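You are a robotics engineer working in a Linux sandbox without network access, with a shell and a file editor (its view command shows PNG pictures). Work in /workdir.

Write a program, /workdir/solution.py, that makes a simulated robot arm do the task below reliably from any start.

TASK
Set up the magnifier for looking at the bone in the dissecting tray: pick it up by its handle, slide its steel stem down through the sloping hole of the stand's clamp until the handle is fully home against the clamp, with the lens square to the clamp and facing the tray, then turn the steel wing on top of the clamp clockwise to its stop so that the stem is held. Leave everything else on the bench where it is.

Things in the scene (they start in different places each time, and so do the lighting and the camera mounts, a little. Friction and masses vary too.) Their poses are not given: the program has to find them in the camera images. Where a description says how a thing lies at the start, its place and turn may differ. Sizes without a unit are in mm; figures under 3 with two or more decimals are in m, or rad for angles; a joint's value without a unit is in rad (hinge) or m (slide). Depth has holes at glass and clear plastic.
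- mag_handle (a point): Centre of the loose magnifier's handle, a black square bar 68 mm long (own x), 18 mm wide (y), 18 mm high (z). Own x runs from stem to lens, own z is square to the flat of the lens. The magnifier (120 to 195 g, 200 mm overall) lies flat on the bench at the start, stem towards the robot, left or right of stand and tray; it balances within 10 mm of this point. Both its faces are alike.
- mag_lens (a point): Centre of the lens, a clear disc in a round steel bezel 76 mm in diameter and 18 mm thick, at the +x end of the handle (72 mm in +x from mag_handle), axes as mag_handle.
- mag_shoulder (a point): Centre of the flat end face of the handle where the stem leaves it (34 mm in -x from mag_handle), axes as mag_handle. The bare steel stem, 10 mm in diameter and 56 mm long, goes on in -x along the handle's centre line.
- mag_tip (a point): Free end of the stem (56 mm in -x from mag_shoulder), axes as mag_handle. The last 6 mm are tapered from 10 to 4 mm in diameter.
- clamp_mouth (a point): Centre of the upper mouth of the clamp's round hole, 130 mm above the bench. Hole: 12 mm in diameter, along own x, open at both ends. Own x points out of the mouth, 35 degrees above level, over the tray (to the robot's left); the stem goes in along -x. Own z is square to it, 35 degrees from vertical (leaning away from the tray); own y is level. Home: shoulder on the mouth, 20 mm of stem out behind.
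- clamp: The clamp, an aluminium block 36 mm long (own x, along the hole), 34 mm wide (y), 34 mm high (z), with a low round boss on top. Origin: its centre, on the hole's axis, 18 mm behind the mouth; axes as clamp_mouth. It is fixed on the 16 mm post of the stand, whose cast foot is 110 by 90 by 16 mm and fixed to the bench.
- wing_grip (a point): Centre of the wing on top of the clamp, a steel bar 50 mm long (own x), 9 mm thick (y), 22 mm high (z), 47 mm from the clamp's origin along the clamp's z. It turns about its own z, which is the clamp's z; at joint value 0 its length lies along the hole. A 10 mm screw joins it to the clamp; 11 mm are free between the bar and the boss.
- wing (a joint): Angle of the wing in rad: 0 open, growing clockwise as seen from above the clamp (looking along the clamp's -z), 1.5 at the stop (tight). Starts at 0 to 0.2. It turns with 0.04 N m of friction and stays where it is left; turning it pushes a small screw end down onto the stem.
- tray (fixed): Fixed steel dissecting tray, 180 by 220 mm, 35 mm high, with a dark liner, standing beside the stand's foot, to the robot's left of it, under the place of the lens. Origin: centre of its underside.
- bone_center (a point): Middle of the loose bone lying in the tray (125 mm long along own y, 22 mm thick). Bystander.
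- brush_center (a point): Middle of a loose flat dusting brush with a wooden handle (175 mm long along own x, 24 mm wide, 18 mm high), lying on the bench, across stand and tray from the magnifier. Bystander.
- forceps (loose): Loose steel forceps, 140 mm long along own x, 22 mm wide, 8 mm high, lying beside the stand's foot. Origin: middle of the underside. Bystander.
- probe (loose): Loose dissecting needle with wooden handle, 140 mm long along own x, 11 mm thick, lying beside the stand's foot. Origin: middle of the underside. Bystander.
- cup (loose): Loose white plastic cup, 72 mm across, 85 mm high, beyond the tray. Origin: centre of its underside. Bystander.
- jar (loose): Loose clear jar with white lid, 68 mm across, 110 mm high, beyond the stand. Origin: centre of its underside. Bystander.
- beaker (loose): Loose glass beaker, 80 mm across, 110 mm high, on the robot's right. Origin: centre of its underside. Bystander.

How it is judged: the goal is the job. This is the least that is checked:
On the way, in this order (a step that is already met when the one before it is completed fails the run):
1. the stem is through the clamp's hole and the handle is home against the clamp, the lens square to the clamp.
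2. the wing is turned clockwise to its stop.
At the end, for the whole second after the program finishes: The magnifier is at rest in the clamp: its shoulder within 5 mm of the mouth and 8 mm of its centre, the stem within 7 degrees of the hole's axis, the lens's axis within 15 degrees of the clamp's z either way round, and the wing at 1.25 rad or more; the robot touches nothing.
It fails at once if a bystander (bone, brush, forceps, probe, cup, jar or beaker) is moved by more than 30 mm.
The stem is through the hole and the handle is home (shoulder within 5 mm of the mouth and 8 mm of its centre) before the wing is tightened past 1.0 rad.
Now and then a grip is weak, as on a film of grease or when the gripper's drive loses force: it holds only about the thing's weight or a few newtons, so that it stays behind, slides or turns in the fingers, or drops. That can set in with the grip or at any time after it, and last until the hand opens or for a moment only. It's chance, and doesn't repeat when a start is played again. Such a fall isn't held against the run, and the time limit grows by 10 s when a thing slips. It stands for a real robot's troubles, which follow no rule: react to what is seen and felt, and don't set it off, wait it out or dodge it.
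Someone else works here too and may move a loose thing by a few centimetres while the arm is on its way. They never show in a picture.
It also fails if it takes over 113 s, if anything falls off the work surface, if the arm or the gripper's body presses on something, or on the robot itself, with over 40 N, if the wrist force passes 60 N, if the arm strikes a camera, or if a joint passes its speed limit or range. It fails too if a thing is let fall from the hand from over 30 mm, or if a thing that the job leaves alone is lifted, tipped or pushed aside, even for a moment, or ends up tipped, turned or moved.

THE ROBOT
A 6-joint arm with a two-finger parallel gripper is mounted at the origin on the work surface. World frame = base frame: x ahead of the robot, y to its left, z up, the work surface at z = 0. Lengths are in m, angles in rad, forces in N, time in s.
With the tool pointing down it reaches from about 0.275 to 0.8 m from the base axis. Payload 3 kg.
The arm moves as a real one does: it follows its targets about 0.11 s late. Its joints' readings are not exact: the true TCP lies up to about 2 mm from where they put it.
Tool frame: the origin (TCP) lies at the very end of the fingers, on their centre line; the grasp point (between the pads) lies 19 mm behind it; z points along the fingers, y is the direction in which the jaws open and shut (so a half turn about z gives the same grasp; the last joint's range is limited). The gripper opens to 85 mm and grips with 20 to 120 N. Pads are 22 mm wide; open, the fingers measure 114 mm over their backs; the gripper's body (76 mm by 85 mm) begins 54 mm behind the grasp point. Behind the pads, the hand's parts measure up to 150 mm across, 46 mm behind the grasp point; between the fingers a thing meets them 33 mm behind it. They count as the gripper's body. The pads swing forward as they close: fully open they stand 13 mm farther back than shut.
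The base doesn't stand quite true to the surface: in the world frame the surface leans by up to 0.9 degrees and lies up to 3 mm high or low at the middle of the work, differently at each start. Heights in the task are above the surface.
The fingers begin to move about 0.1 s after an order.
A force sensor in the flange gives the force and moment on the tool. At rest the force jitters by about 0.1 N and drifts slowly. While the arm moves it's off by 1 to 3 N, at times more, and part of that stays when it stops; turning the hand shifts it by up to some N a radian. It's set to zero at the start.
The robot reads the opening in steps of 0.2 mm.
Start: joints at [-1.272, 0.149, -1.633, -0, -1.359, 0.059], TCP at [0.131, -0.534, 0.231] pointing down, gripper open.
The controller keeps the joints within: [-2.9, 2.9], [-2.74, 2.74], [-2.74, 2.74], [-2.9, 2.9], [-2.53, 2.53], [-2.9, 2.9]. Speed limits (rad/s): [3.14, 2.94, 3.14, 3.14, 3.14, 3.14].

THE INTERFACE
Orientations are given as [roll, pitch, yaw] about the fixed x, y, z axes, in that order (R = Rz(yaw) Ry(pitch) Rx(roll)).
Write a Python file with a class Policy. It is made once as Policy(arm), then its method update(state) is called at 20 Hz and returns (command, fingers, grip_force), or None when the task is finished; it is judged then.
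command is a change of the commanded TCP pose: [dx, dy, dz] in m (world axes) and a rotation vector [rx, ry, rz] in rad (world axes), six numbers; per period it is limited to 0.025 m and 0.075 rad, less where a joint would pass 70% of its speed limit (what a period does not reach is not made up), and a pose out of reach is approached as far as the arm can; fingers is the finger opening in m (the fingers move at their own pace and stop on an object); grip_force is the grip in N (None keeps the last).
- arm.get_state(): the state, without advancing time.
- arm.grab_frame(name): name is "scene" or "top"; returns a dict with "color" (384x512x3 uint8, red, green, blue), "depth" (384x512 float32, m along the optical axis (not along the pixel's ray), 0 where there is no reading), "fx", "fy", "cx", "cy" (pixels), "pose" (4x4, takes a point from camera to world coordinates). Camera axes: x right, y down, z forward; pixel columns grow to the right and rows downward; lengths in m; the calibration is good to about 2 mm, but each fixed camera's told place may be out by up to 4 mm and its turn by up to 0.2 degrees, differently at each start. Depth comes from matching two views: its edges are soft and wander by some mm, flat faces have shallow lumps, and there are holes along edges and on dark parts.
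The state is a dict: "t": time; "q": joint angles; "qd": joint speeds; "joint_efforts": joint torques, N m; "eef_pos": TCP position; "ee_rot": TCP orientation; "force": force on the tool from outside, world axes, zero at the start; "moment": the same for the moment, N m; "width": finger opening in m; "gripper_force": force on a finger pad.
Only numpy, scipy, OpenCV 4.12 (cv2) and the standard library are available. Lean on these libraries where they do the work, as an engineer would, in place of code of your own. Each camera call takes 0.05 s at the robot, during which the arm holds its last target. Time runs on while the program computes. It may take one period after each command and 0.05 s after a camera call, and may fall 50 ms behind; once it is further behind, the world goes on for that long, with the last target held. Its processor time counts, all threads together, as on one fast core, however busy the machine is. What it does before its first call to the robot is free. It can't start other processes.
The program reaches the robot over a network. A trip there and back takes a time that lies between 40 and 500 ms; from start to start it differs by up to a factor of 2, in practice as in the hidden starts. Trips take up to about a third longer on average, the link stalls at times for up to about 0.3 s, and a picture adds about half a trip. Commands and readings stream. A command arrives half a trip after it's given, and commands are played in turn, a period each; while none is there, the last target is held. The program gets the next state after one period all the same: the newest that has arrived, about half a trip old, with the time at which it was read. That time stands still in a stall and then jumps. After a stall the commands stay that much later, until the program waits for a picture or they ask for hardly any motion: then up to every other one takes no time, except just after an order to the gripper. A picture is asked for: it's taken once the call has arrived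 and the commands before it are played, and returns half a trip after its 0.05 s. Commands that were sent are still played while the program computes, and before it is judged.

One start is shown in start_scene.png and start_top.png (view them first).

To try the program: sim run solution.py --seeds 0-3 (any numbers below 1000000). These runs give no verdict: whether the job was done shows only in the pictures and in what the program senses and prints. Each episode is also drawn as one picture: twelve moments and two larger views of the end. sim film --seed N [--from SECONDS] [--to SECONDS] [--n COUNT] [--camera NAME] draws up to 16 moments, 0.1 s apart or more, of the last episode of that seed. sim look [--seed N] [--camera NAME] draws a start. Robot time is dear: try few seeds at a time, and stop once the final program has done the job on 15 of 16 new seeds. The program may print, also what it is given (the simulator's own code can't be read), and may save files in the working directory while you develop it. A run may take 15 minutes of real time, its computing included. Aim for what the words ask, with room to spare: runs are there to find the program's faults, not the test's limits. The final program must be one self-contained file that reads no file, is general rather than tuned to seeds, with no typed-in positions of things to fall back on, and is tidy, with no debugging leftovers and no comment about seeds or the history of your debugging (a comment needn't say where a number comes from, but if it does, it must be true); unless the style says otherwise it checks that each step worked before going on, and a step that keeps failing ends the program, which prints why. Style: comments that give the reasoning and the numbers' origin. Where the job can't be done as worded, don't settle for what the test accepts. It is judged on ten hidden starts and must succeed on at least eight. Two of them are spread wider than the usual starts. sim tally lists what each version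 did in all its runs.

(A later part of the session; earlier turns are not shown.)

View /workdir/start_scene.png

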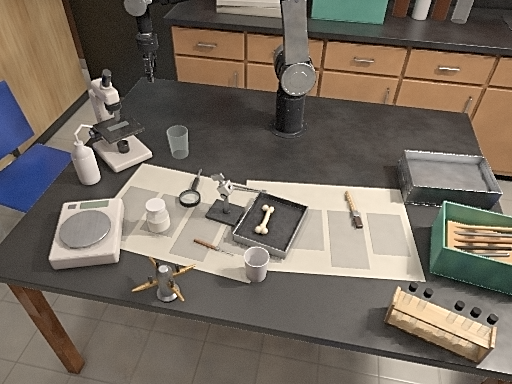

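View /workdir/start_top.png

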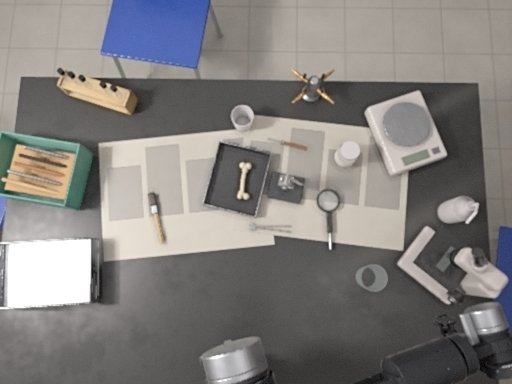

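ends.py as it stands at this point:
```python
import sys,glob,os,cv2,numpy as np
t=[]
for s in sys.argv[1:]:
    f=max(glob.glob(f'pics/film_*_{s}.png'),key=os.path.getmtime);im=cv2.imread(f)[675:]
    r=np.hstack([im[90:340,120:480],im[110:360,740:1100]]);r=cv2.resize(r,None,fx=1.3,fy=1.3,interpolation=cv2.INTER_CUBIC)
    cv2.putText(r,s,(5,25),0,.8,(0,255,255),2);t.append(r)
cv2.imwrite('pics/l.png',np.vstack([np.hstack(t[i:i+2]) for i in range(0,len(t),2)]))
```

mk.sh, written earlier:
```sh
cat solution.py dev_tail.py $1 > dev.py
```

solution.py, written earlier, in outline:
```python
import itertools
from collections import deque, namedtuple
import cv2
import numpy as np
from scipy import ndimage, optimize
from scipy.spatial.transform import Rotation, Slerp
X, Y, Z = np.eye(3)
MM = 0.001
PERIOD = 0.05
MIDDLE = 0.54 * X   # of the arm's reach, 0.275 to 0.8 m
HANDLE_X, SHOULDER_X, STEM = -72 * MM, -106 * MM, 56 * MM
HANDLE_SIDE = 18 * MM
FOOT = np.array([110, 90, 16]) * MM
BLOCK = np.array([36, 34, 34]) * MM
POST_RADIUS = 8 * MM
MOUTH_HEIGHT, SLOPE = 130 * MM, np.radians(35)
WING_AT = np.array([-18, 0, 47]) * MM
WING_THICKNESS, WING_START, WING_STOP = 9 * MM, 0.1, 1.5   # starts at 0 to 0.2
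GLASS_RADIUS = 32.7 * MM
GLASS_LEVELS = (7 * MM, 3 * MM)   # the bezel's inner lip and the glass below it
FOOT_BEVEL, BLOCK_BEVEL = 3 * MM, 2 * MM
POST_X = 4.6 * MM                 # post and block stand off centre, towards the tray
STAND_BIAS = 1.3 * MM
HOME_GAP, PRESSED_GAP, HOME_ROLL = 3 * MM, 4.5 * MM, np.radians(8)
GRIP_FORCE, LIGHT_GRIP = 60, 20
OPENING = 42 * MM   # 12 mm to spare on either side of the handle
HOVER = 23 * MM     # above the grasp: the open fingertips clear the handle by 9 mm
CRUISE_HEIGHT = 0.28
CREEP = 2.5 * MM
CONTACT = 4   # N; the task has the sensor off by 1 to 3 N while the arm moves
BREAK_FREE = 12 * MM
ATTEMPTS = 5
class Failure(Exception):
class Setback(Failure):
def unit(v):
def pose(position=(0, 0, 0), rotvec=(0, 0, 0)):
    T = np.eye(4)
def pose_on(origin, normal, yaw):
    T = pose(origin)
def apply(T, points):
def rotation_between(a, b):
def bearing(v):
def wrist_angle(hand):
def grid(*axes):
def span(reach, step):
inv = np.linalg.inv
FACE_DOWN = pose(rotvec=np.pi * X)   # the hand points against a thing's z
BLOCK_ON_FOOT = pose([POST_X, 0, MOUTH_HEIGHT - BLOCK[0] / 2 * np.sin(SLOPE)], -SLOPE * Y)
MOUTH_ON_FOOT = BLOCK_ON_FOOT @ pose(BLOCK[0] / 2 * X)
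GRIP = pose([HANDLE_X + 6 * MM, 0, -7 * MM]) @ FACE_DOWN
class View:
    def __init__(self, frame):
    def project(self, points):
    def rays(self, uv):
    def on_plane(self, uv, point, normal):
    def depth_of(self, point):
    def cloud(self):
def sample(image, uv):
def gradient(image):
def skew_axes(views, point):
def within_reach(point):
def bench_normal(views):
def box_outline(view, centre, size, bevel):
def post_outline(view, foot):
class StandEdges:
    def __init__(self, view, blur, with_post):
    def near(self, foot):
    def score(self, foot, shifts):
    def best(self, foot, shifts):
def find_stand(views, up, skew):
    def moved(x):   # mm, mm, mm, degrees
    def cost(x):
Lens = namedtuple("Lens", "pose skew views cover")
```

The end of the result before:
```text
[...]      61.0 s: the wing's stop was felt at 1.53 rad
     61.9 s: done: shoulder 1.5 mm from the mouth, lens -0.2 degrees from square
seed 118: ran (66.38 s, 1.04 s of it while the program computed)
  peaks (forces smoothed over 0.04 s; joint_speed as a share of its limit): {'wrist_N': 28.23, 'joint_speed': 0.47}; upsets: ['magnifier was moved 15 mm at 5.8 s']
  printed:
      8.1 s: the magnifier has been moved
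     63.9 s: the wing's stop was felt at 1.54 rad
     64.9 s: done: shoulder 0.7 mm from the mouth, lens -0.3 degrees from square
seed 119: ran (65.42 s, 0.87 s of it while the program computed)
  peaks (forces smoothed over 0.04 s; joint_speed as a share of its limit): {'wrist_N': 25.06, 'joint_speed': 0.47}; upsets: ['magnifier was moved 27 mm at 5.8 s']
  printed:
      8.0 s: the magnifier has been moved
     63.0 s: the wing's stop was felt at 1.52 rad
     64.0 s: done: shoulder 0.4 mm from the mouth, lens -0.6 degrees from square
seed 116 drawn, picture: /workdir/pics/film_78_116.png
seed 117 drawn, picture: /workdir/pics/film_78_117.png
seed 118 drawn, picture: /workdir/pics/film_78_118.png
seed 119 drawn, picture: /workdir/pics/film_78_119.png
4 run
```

```bash
cd /workdir && sim run solution.py --seeds 120-123; python3 ends.py 116 117 118 119 120 121 122 123
```

View /workdir/pics/l.png

```text
seed 120: ran (57.65 s, 0.68 s of it while the program computed)
  peaks (forces smoothed over 0.04 s; joint_speed as a share of its limit): {'wrist_N': 14.28, 'joint_speed': 0.48}
  printed:
     55.1 s: the wing's stop was felt at 1.53 rad
     56.2 s: done: shoulder 0.3 mm from the mouth, lens -0.4 degrees from square
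seed 121: ran (65.27 s, 0.88 s of it while the program computed)
  peaks (forces smoothed over 0.04 s; joint_speed as a share of its limit): {'wrist_N': 16.96, 'joint_speed': 0.27}; upsets: ['magnifier was moved 15 mm at 4.6 s']
  printed:
      6.9 s: the magnifier has been moved
     62.9 s: the wing's stop was felt at 1.53 rad
     63.8 s: done: shoulder 2.3 mm from the mouth, lens -0.8 degrees from square
seed 122: ran (65.96 s, 1.05 s of it while the program computed)
  peaks (forces smoothed over 0.04 s; joint_speed as a share of its limit): {'wrist_N': 25.83, 'joint_speed': 0.27}; upsets: ['magnifier was moved 25 mm at 4.8 s']
  printed:
      7.2 s: the magnifier has been moved
     63.3 s: the wing's stop was felt at 1.53 rad
     64.5 s: done: shoulder 2.6 mm from the mouth, lens 1.8 degrees from square
seed 123: ran (61.08 s, 0.83 s of it while the program computed)
  peaks (forces smoothed over 0.04 s; joint_speed as a share of its limit): {'wrist_N': 28.34, 'joint_speed': 0.39}; upsets: ['magnifier was moved 18 mm at 4.8 s']
  printed:
      7.5 s: the magnifier has been moved
     58.8 s: the wing's stop was felt at 1.53 rad
     59.6 s: done: shoulder 0.6 mm from the mouth, lens 0.7 degrees from square
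seed 120 drawn, picture: /workdir/pics/film_82_120.png
seed 121 drawn, picture: /workdir/pics/film_82_121.png
seed 122 drawn, picture: /workdir/pics/film_82_122.png
seed 123 drawn, picture: /workdir/pics/film_82_123.png
4 run
```

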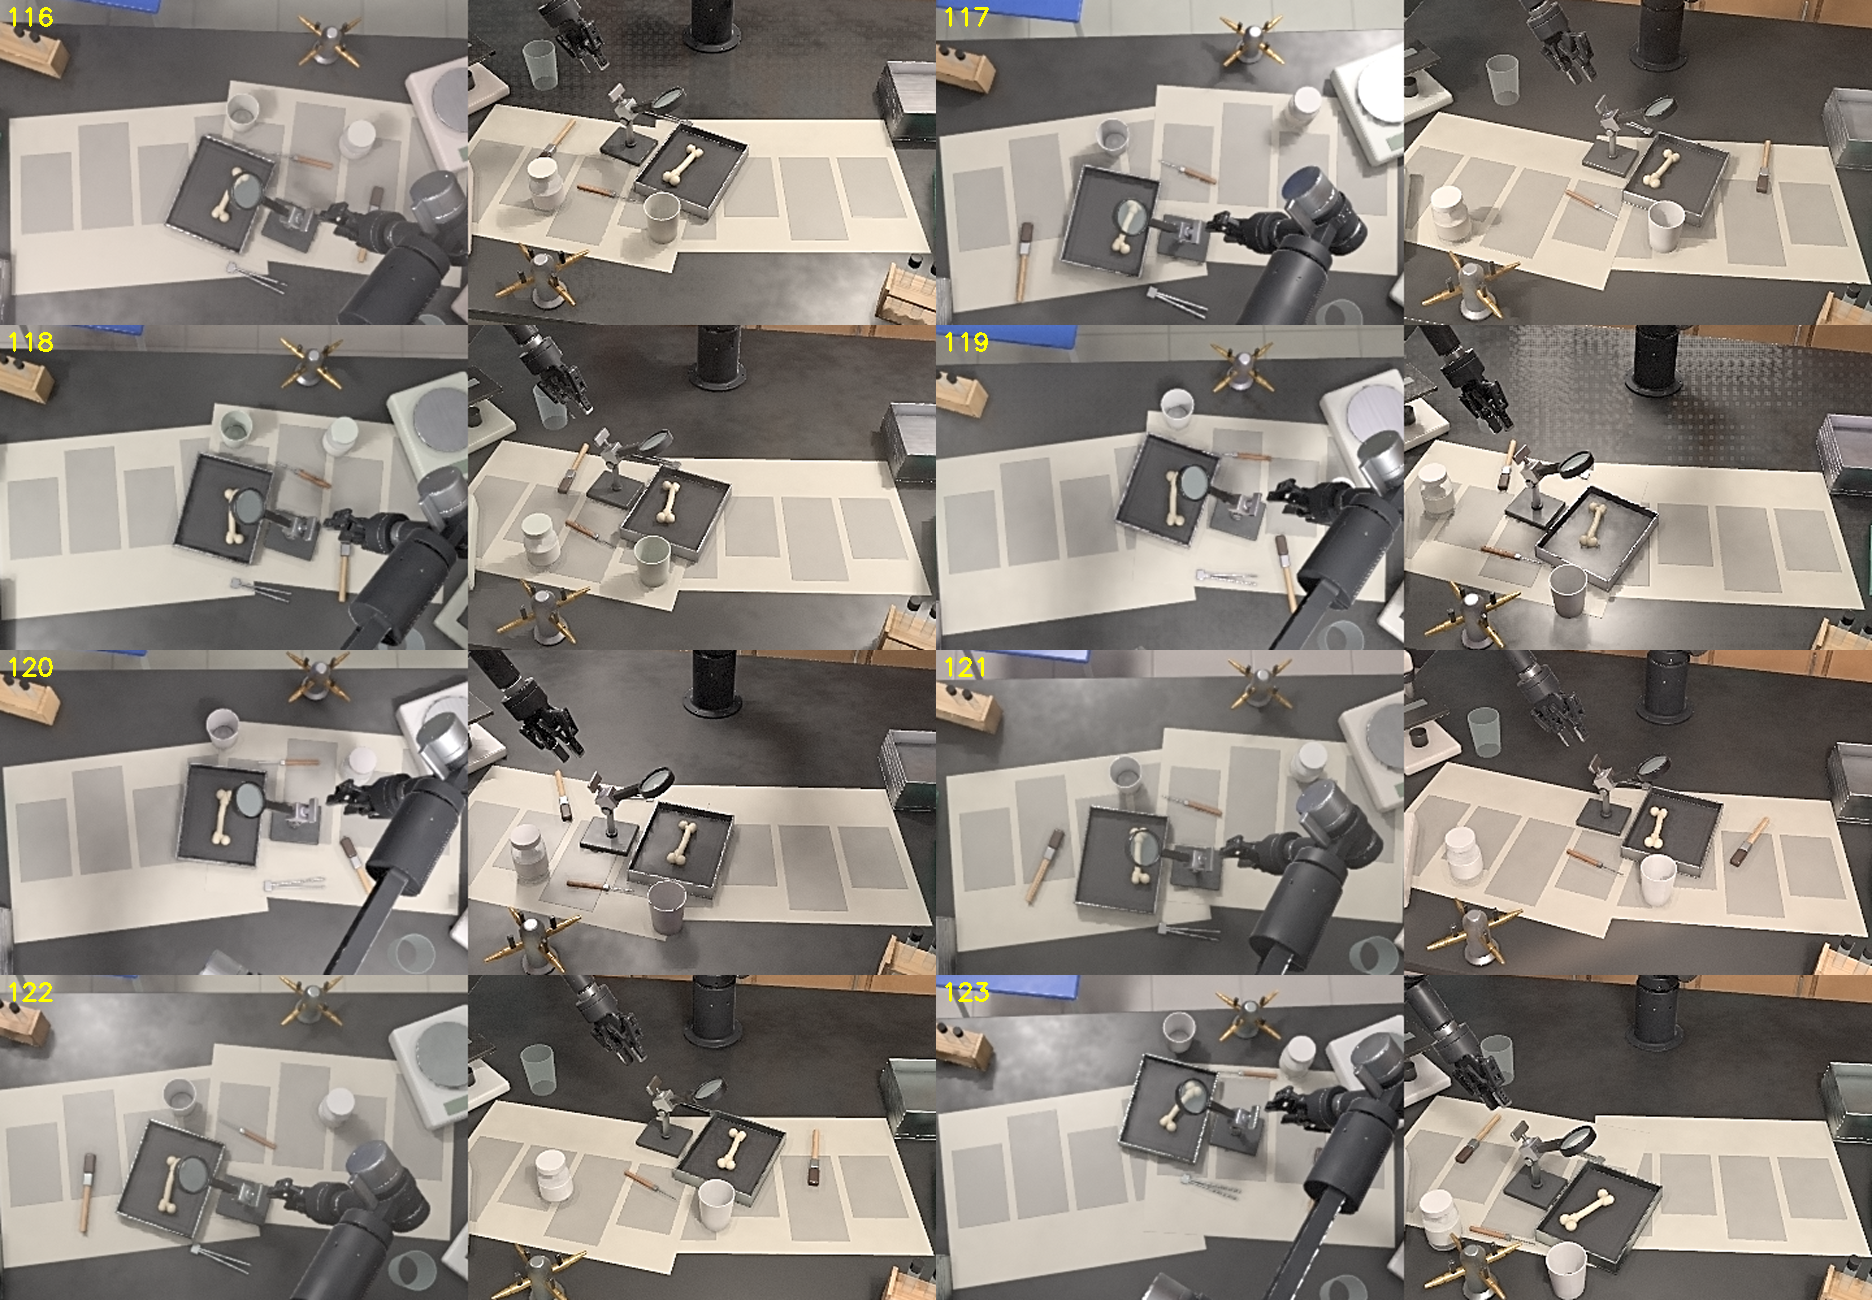

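```bash
cd /workdir && sim run solution.py --seeds 124-127
```

```text
seed 124: ran (53.05 s, 0.68 s of it while the program computed)
  peaks (forces smoothed over 0.04 s; joint_speed as a share of its limit): {'wrist_N': 28.98, 'joint_speed': 0.25}
  printed:
     50.8 s: the wing's stop was felt at 1.54 rad
     51.6 s: done: shoulder -0.3 mm from the mouth, lens 0.1 degrees from square
seed 125: ran (68.22 s, 1.18 s of it while the program computed)
  peaks (forces smoothed over 0.04 s; joint_speed as a share of its limit): {'wrist_N': 22.7, 'joint_speed': 0.47}; upsets: ['magnifier was moved 32 mm at 5.9 s']
  printed:
      8.4 s: the magnifier has been moved
     65.6 s: the wing's stop was felt at 1.55 rad
     66.7 s: done: shoulder 1.4 mm from the mouth, lens -0.0 degrees from square
seed 126: ran (62.32 s, 0.91 s of it while the program computed)
  peaks (forces smoothed over 0.04 s; joint_speed as a share of its limit): {'wrist_N': 19.13, 'joint_speed': 0.24}; upsets: ['magnifier was moved 18 mm at 4.4 s']
  printed:
      6.7 s: the magnifier has been moved
     60.0 s: the wing's stop was felt at 1.54 rad
     60.9 s: done: shoulder 1.7 mm from the mouth, lens -0.0 degrees from square
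seed 127: ran (85.0 s, 0.96 s of it while the program computed)
  peaks (forces smoothed over 0.04 s; joint_speed as a share of its limit): {'wrist_N': 31.12, 'joint_speed': 0.51}
  printed:
     23.0 s: the magnifier slipped as it was lifted
     82.4 s: the wing's stop was felt at 1.53 rad
     83.5 s: done: shoulder -1.0 mm from the mouth, lens -0.6 degrees from square
seed 124 drawn, picture: /workdir/pics/film_86_124.png
seed 125 drawn, picture: /workdir/pics/film_86_125.png
seed 126 drawn, picture: /workdir/pics/film_86_126.png
seed 127 drawn, picture: /workdir/pics/film_86_127.png
4 run
```

```bash
cd /workdir && sim film --seed 127 --from 19 --to 26 --n 8 --camera scene; sim tally | tail -4
```

```text
picture: /workdir/pics/part_2_127.png
version 22, solution.py: 12 runs, on seeds 104-115; peak wrist force 32 N, highest fall 0 mm, largest shift of a thing to be left alone 0 mm
version 23, dev.py: 2 runs, on seeds 112,114; peak wrist force 1 N, highest fall 0 mm, largest shift of a thing to be left alone 0 mm
version 24, dev.py: 2 runs, on seeds 112,114; peak wrist force 30 N, highest fall 0 mm, largest shift of a thing to be left alone 0 mm
version 25, solution.py as it stands: 12 runs, on seeds 116-127; peak wrist force 31 N, highest fall 0 mm, largest shift of a thing to be left alone 0 mm
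```

View /workdir/pics/part_2_127.png

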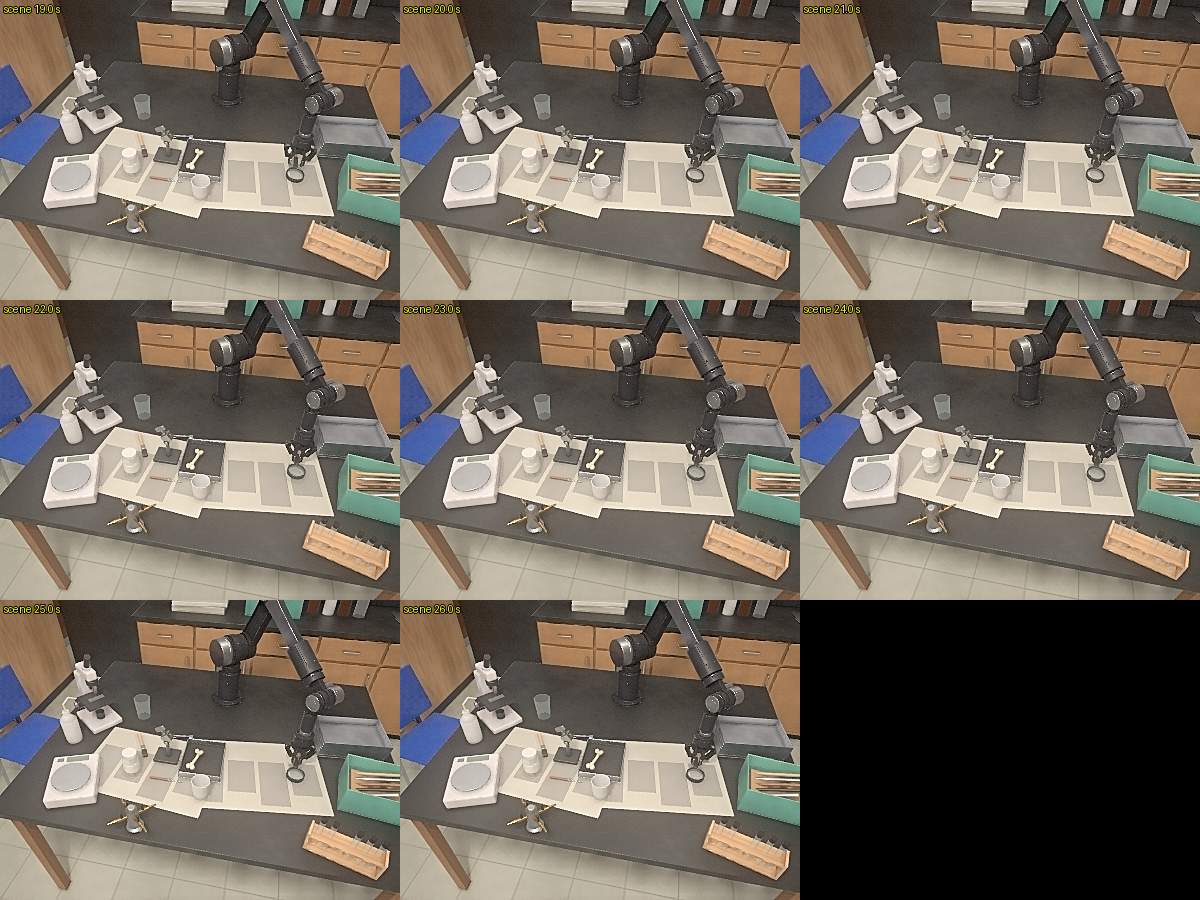

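```bash
cd /workdir && cat > stop3.py <<'E'
_Q=Policy
class Policy(_Q):
    def recover(s): raise Failure('dev stop'); yield
    def insert(s): raise Failure('dev stop: lifted'); yield
E
sh mk.sh stop3.py; sim run dev.py --seeds 127
cat > t19.py <<'E'
from solution import *
import pickle,glob
np.set_printoptions(precision=1,suppress=True,linewidth=220)
for fn in sorted(glob.glob('logs/*.pkl')+glob.glob('old/*.pkl')):
    try: d=pickle.load(open(fn,'rb'));fr=d['fr'];d['foot'],d['up']
    except Exception as e: continue
    m=h=None
    for i in range(0,len(fr)-1,2):
        st=fr[i+1][2];vs=[View(fr[i+j][1]) for j in(0,1)];z=st['eef_pos'][2]
        if z>.22 and st['width']>.03: m=find_magnifier(vs,d['up'],0.)
        elif m and z<.07 and st['width']>.03: h=fit_lens(vs,m.pose,.015,m.skew,roll=1)
        elif h and z<.07 and st['width']<.03:
            E=pose(.022*d['up'])@h.pose;l=fit_lens(vs,E,.015,h.skew,roll=1)
            e=lambda T:np.r_[T[:3,3]*1e3,-np.degrees(T[2,0])]
            print(fn[-17:-4],'%5.1f'%st['t'],'y %4.0f'%(m.pose[1,3]*1e3),'hover',len(h.views),e(inv(m.pose)@h.pose),'lift',l and (len(l.views),e(inv(E)@l.pose),round(float(l.cover),2)));h=None
E
python3 t19.py
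```

```text
seed 127: ran (24.42 s, 0.51 s of it while the program computed)
  peaks (forces smoothed over 0.04 s; joint_speed as a share of its limit): {'wrist_N': 19.47, 'joint_speed': 0.31}
  printed:
     22.9 s: giving up: dev stop: lifted
    /workdir/logs/r271126_26129.pkl
seed 127 drawn, picture: /workdir/pics/film_87_127.png
1 run
r271126_26129  22.9 y  358 hover 2 [-0.2  0.2 -0.1 -0.7] lift (2, array([ 0.5,  0.1, -0.3,  0.7]), 1.71)
r274490_24202  31.0 y -326 hover 1 [-0.2 -0.   0.  -0.7] lift (1, array([ 0.4, -1. , -0. , -0.3]), 0.97)
r274490_24202  56.4 y  -26 hover 1 [ 0.  -0.   0.  -1.3] lift (1, array([ 0. , -0.4, -0. ,  0.2]), 0.94)
r287310_24588  32.9 y -357 hover 1 [-0.2 -0.1 -0.  -1.2] lift (1, array([ 0.3,  3.5, -0. ,  2. ]), 0.86)
r287310_25024  33.1 y -357 hover 1 [ 0.1  0.  -0.  -0.4] lift (1, array([-0.1,  3.2, -0. , -0.6]), 0.73)
r289272_24082  22.3 y  140 hover 2 [ 0.1 -0.1 -0.1 -0.8] lift (2, array([ 0.3, -1.3, -0.2,  0.1]), 1.78)
r296771_24131  21.3 y  174 hover 2 [-0.2  0.1 -0.1 -1.2] lift (2, array([ 0.7,  3. , -0.4,  0.1]), 1.6)
r335347_24223  20.9 y  375 hover 2 [-0.2  0.1 -0.1 -1.4] lift (2, array([0.1, 2.7, 0.1, 1.3]), 1.58)
r335347_24223  44.0 y  109 hover 1 [ 0.4  0.2 -0.  -3.5] lift (1, array([-0.2, -6.6, -0. , -0.4]), 0.92)
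r335347_24223  79.9 y  109 hover 1 [ 0.1  0.  -0.  -1.9] lift (1, array([ 0.4, -6.8, -0. , -1.2]), 0.85)
r264855_22207  20.1 y  327 hover 2 [-0.1  0.3 -0.1 -0.9] lift (2, array([ 0. ,  1.5, -1. ,  0.9]), 1.47)
r274490_23683  30.8 y -325 hover 1 [ 0.1  0.   0.  -0.6] lift (1, array([ 0.5, -0.2,  0. , -0.8]), 0.97)
r280559_22852  28.4 y -182 hover 1 [ 0.1  0.   0.  -0. ] lift (1, array([-0. ,  0.8, -0. , -1.2]), 0.95)
r280559_22852  63.9 y -182 hover 1 [ 0.  -0.1  0.  -0.3] lift (1, array([ 0.4,  0.8, -0. , -0.9]), 0.89)
r282055_22039  27.6 y -446 hover 1 [ 0.  -0.1 -0.   0.2] lift (1, array([ 0.6,  2.6, -0. , -1.7]), 0.95)
r283659_22656  21.9 y -191 hover 1 [ 0.   0.   0.  -1.2] lift (1, array([ 2.1,  2.9, -0. ,  0.2]), 0.97)
r283659_22656  49.6 y  162 hover 1 [ 0. -0.  0. -0.] lift (1, array([-0.1,  2.1, -0. ,  0.4]), 0.8)
r288433_22032  18.1 y -256 hover 1 [-0.   0.   0.   0.4] lift (1, array([ 0.4, -1.3,  0. , -1. ]), 1.02)
r289272_22951  20.5 y  140 hover 2 [ 0.1 -0.1 -0.1 -0.7] lift (2, array([-0.1, -1.4, -0.7, -0.1]), 1.73)
r289272_23374  20.6 y  140 hover 2 [ 0.  -0.1 -0.1 -0.7] lift (2, array([ 0.3, -1.3, -0.1,  0.1]), 1.79)
r292525_22524  23.4 y  404 hover 2 [ 0.1 -0.2  0.1 -0.9] lift (2, array([0.1, 2. , 0.6, 0.3]), 1.39)
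r292749_22159  32.2 y  320 hover 1 [ 0.1  0.   0.  -0.6] lift (1, array([-0.3,  1.2,  0. , -0.2]), 0.96)
r293098_22150  19.6 y -232 hover 1 [-0.   0.  -0.  -0.3] lift (1, array([ 0.3, -1.8,  0. , -0.7]), 0.91)
r296707_22228  31.4 y  223 hover 2 [-0.1  0.1 -0.2 -0.8] lift (2, array([ 0.5, -0.9, -0.1, -0.4]), 1.65)
r296707_22471  32.6 y  223 hover 2 [-0.1  0.1 -0.1 -0.7] lift (2, array([ 0.5, -1. , -0.2, -0.3]), 1.69)
r296771_23581  21.3 y  174 hover 2 [-0.3  0.1 -0.2 -1.3] lift (2, array([ 0.8,  3.1, -0.3,  0.5]), 1.62)
r296771_23581  65.2 y  -31 hover 1 [ 0.1  0.2 -0.  -5. ] lift (1, array([ 0.7,  2.5, -0. ,  0.1]), 0.89)
r296771_23581  93.8 y  -33 hover 1 [ 0.1  0.1 -0.  -5.7] lift (1, array([ 0.9,  3.6, -0. , -0.7]), 0.77)
r300256_22545  21.4 y  292 hover 2 [-0.2  0.1 -0.3 -0.5] lift (1, array([ 0.5,  5.7,  0. , -0.3]), 0.94)
r300256_23205  21.3 y  292 hover 2 [-0.2  0.2 -0.3 -0.5] lift (2, array([-0. ,  6.2, -0.6, -0. ]), 1.36)
r300565_23450  30.2 y  350 hover 2 [-0.1  0.1 -0.1 -1.1] lift (2, array([ 0.6,  4. , -0.4,  0.4]), 1.61)
r301082_22171  19.6 y -234 hover 1 [ 0.1  0.  -0.  -0.8] lift (1, array([ 0.7, -0.9, -0. , -0.3]), 0.95)
r301082_22463  20.7 y -234 hover 1 [ 0.1  0.  -0.  -0.8] lift (1, array([ 0.6, -0.3, -0. , -1. ]), 0.95)
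r301082_23205  21.0 y -234 hover 1 [-0.  -0.1 -0.  -0.6] lift (1, array([ 1. , -0.7, -0. , -0.8]), 0.94)
r308116_22743  48.3 y  248 hover 2 [-0.2  0.2 -0.3 -0.4] lift (2, array([ 0.7,  3.9,  0.4, -0.1]), 1.49)
r308160_22029  19.3 y  386 hover 2 [ 0.1 -0.1  0.1 -0.9] lift (2, array([-0.7,  5.1, -0.8, -0. ]), 1.66)
r313413_22768  23.1 y  353 hover 2 [-0.   0.  -0.  -1.9] lift (2, array([ 0.5,  2.6, -0.3,  1.4]), 1.66)
r313413_22768  54.3 y  150 hover 1 [-0.1 -0.  -0.  -0.3] lift (1, array([-0.1,  1.3, -0. , -1.1]), 0.92)
r317307_22465  28.5 y -389 hover 1 [ 0.1 -0.  -0.  -0.9] lift (1, array([ 0.9,  3.2,  0. , -0.7]), 0.95)
r319357_22197  42.7 y  187 hover 2 [-0.1 -0.   0.1 -1. ] lift (2, array([-0.3, -0.5, -0.9,  0.2]), 1.78)
r319357_22464  21.3 y  187 hover 2 [-0.  -0.  -0.1 -0.9] lift (2, array([ 0.2, -0.3, -0.1,  0.1]), 1.76)
r326015_23068  30.4 y -332 hover 1 [-0.1 -0.1 -0.  -0.6] lift (1, array([ 0.5,  2.8, -0. , -1. ]), 0.97)
r326015_23216  30.6 y -332 hover 1 [ 0.2 -0.1 -0.  -0.8] lift (1, array([ 0.5,  4. ,  0. , -0.8]), 0.9)
r335347_23716  20.9 y  375 hover 2 [-0.2  0.2 -0.3 -1.3] lift (2, array([-0.1,  2.5, -0.4,  0.6]), 1.54)
r335347_23716  51.3 y  127 hover 1 [ 0.1  0.1 -0.  -4. ] lift (1, array([ 1. , -1.4, -0. , -0.1]), 0.89)
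r335347_23716  93.8 y  127 hover 1 [ 0.   0.2 -0.  -3.8] lift (1, array([ 0.3, -3. , -0. ,  0.4]), 0.89)
```

```bash
cd /workdir && sim run solution.py --seeds 128-131; python3 ends.py 124 125 126 128 129 130 131 131; cp pics/l.png pics/l0.png; python3 - <<'E'
import cv2,numpy as np
l=cv2.imread('/workdir/pics/l0.png');im=cv2.imread('/workdir/pics/film_86_127.png')[675:]
r=cv2.resize(np.hstack([im[90:340,120:480],im[110:360,740:1100]]),None,fx=1.3,fy=1.3,interpolation=cv2.INTER_CUBIC);cv2.putText(r,'127',(5,25),0,.8,(0,255,255),2)
l[-r.shape[0]:,-r.shape[1]:]=r;cv2.imwrite('/workdir/pics/l.png',l)
E
sim tally | tail -9
```

View /workdir/pics/l.png

```text
seed 128: ran (56.76 s, 0.77 s of it while the program computed)
  peaks (forces smoothed over 0.04 s; joint_speed as a share of its limit): {'wrist_N': 30.29, 'joint_speed': 0.23}
  printed:
     54.1 s: the wing's stop was felt at 1.52 rad
     55.3 s: done: shoulder 0.4 mm from the mouth, lens -0.9 degrees from square
seed 129: ran (63.93 s, 0.8 s of it while the program computed)
  peaks (forces smoothed over 0.04 s; joint_speed as a share of its limit): {'wrist_N': 24.68, 'joint_speed': 0.25}
  printed:
      7.2 s: the magnifier is hidden or has been moved
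     61.4 s: the wing's stop was felt at 1.53 rad
     62.5 s: done: shoulder 1.2 mm from the mouth, lens -0.1 degrees from square
seed 130: ran (69.39 s, 0.92 s of it while the program computed)
  peaks (forces smoothed over 0.04 s; joint_speed as a share of its limit): {'wrist_N': 21.8, 'joint_speed': 0.27}; upsets: ['magnifier was moved 34 mm at 4.7 s']
  printed:
      7.8 s: the magnifier has been moved
     66.4 s: the wing's stop was felt at 1.52 rad
     67.9 s: done: shoulder -0.1 mm from the mouth, lens -0.6 degrees from square
seed 131: ran (55.02 s, 0.77 s of it while the program computed)
  peaks (forces smoothed over 0.04 s; joint_speed as a share of its limit): {'wrist_N': 19.76, 'joint_speed': 0.44}
  printed:
     52.8 s: the wing's stop was felt at 1.53 rad
     53.6 s: done: shoulder -0.9 mm from the mouth, lens -0.1 degrees from square
seed 128 drawn, picture: /workdir/pics/film_91_128.png
seed 129 drawn, picture: /workdir/pics/film_91_129.png
seed 130 drawn, picture: /workdir/pics/film_91_130.png
seed 131 drawn, picture: /workdir/pics/film_91_131.png
4 run
version 18, fault_a.py: 3 runs, on seeds 19-21; peak wrist force 22 N, highest fall 184 mm, largest shift of a thing to be left alone 16 mm
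version 19, solution.py: 4 runs, on seeds 100-103; peak wrist force 28 N, highest fall 0 mm, largest shift of a thing to be left alone 0 mm
version 20, dev.py: 1 runs, on seeds 103; peak wrist force 20 N, highest fall 0 mm, largest shift of a thing to be left alone 0 mm
version 21, dev.py: 1 runs, on seeds 103; peak wrist force 22 N, highest fall 0 mm, largest shift of a thing to be left alone 0 mm
version 22, solution.py: 12 runs, on seeds 104-115; peak wrist force 32 N, highest fall 0 mm, largest shift of a thing to be left alone 0 mm
version 23, dev.py: 2 runs, on seeds 112,114; peak wrist force 1 N, highest fall 0 mm, largest shift of a thing to be left alone 0 mm
version 24, dev.py: 2 runs, on seeds 112,114; peak wrist force 30 N, highest fall 0 mm, largest shift of a thing to be left alone 0 mm
version 25, solution.py as it stands: 16 runs, on seeds 116-131; peak wrist force 31 N, highest fall 0 mm, largest shift of a thing to be left alone 0 mm
version 26, dev.py: 1 runs, on seeds 127; peak wrist force 20 N, highest fall 0 mm, largest shift of a thing to be left alone 0 mm
```

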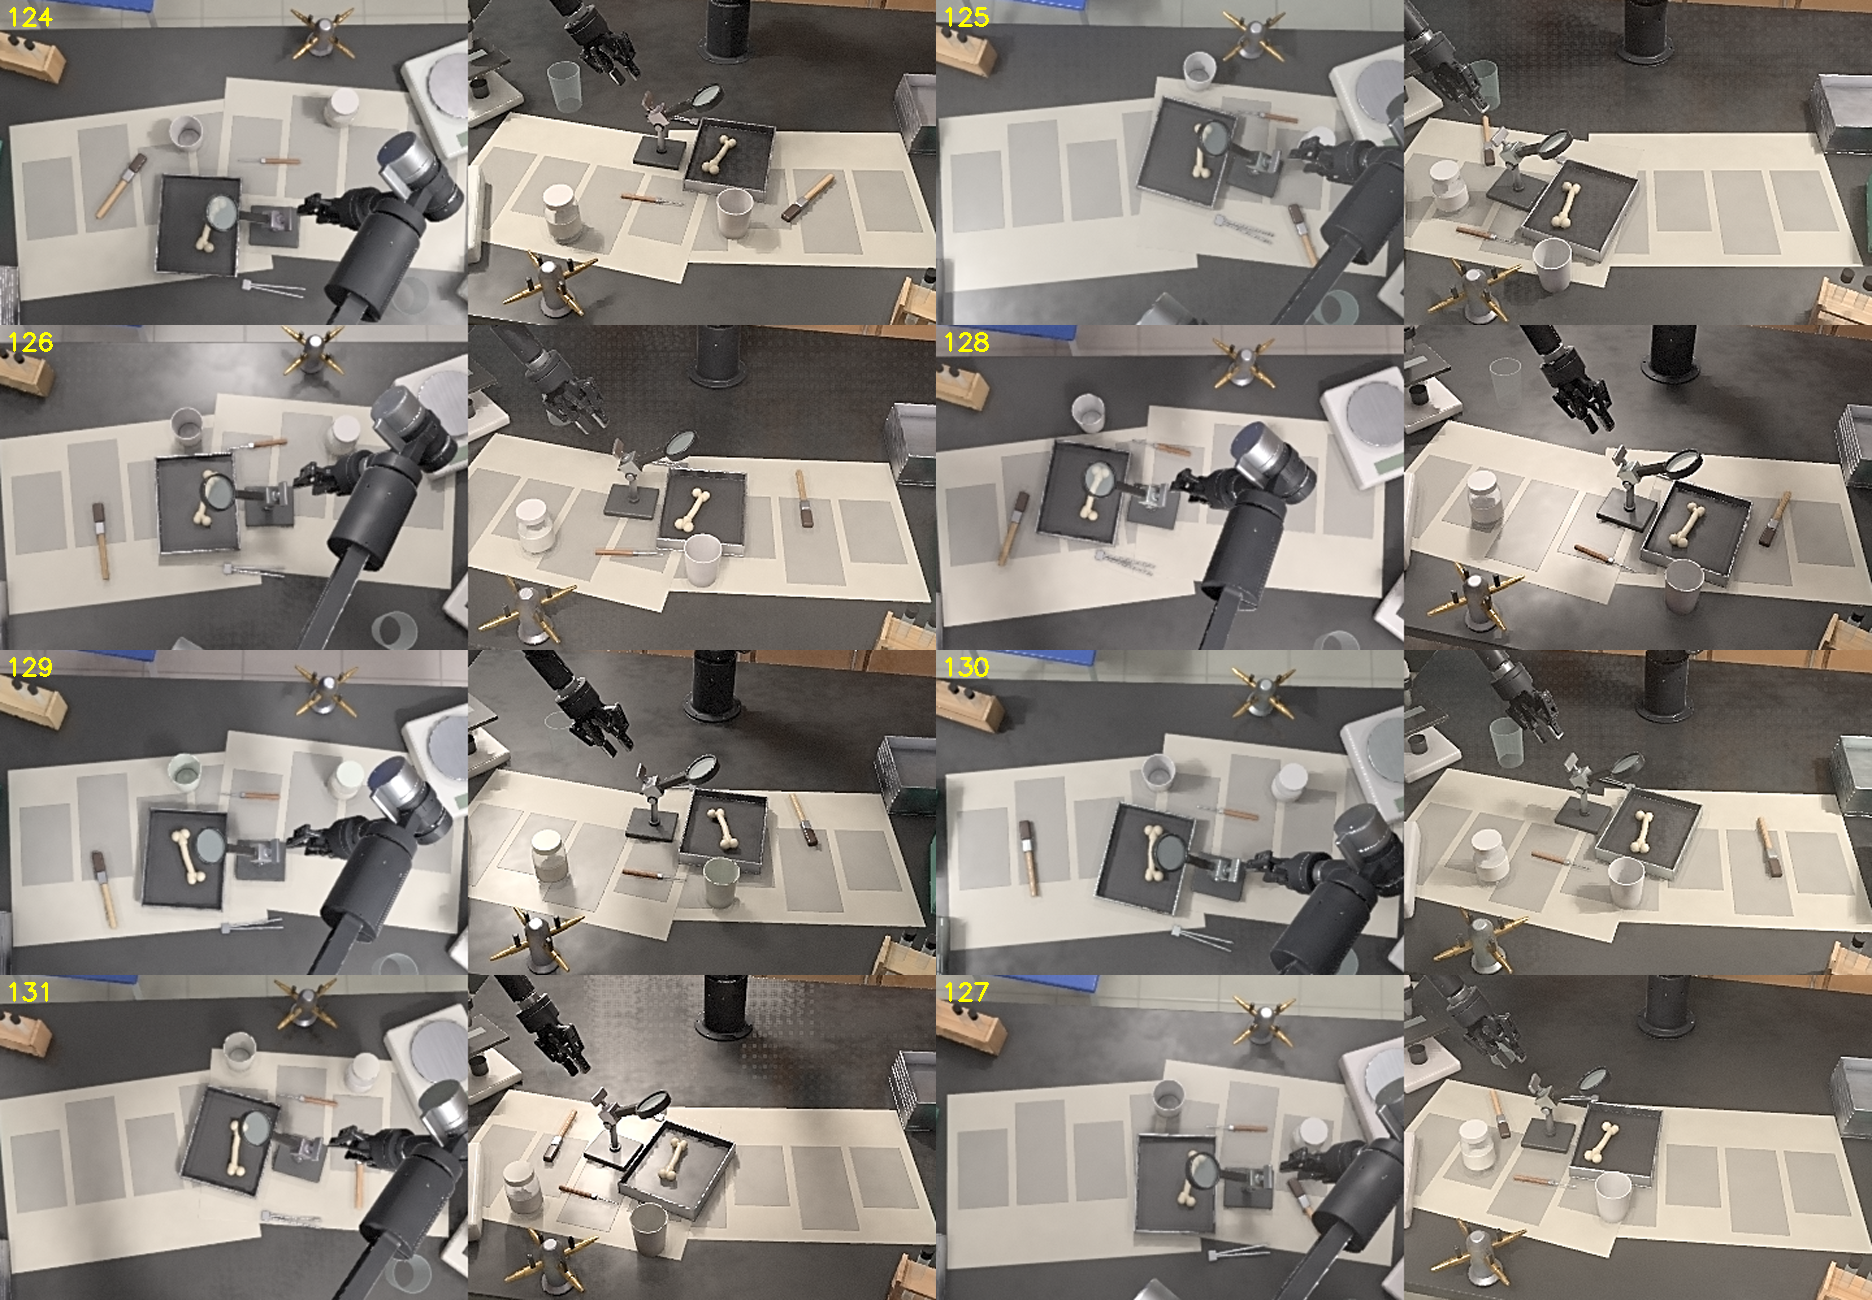

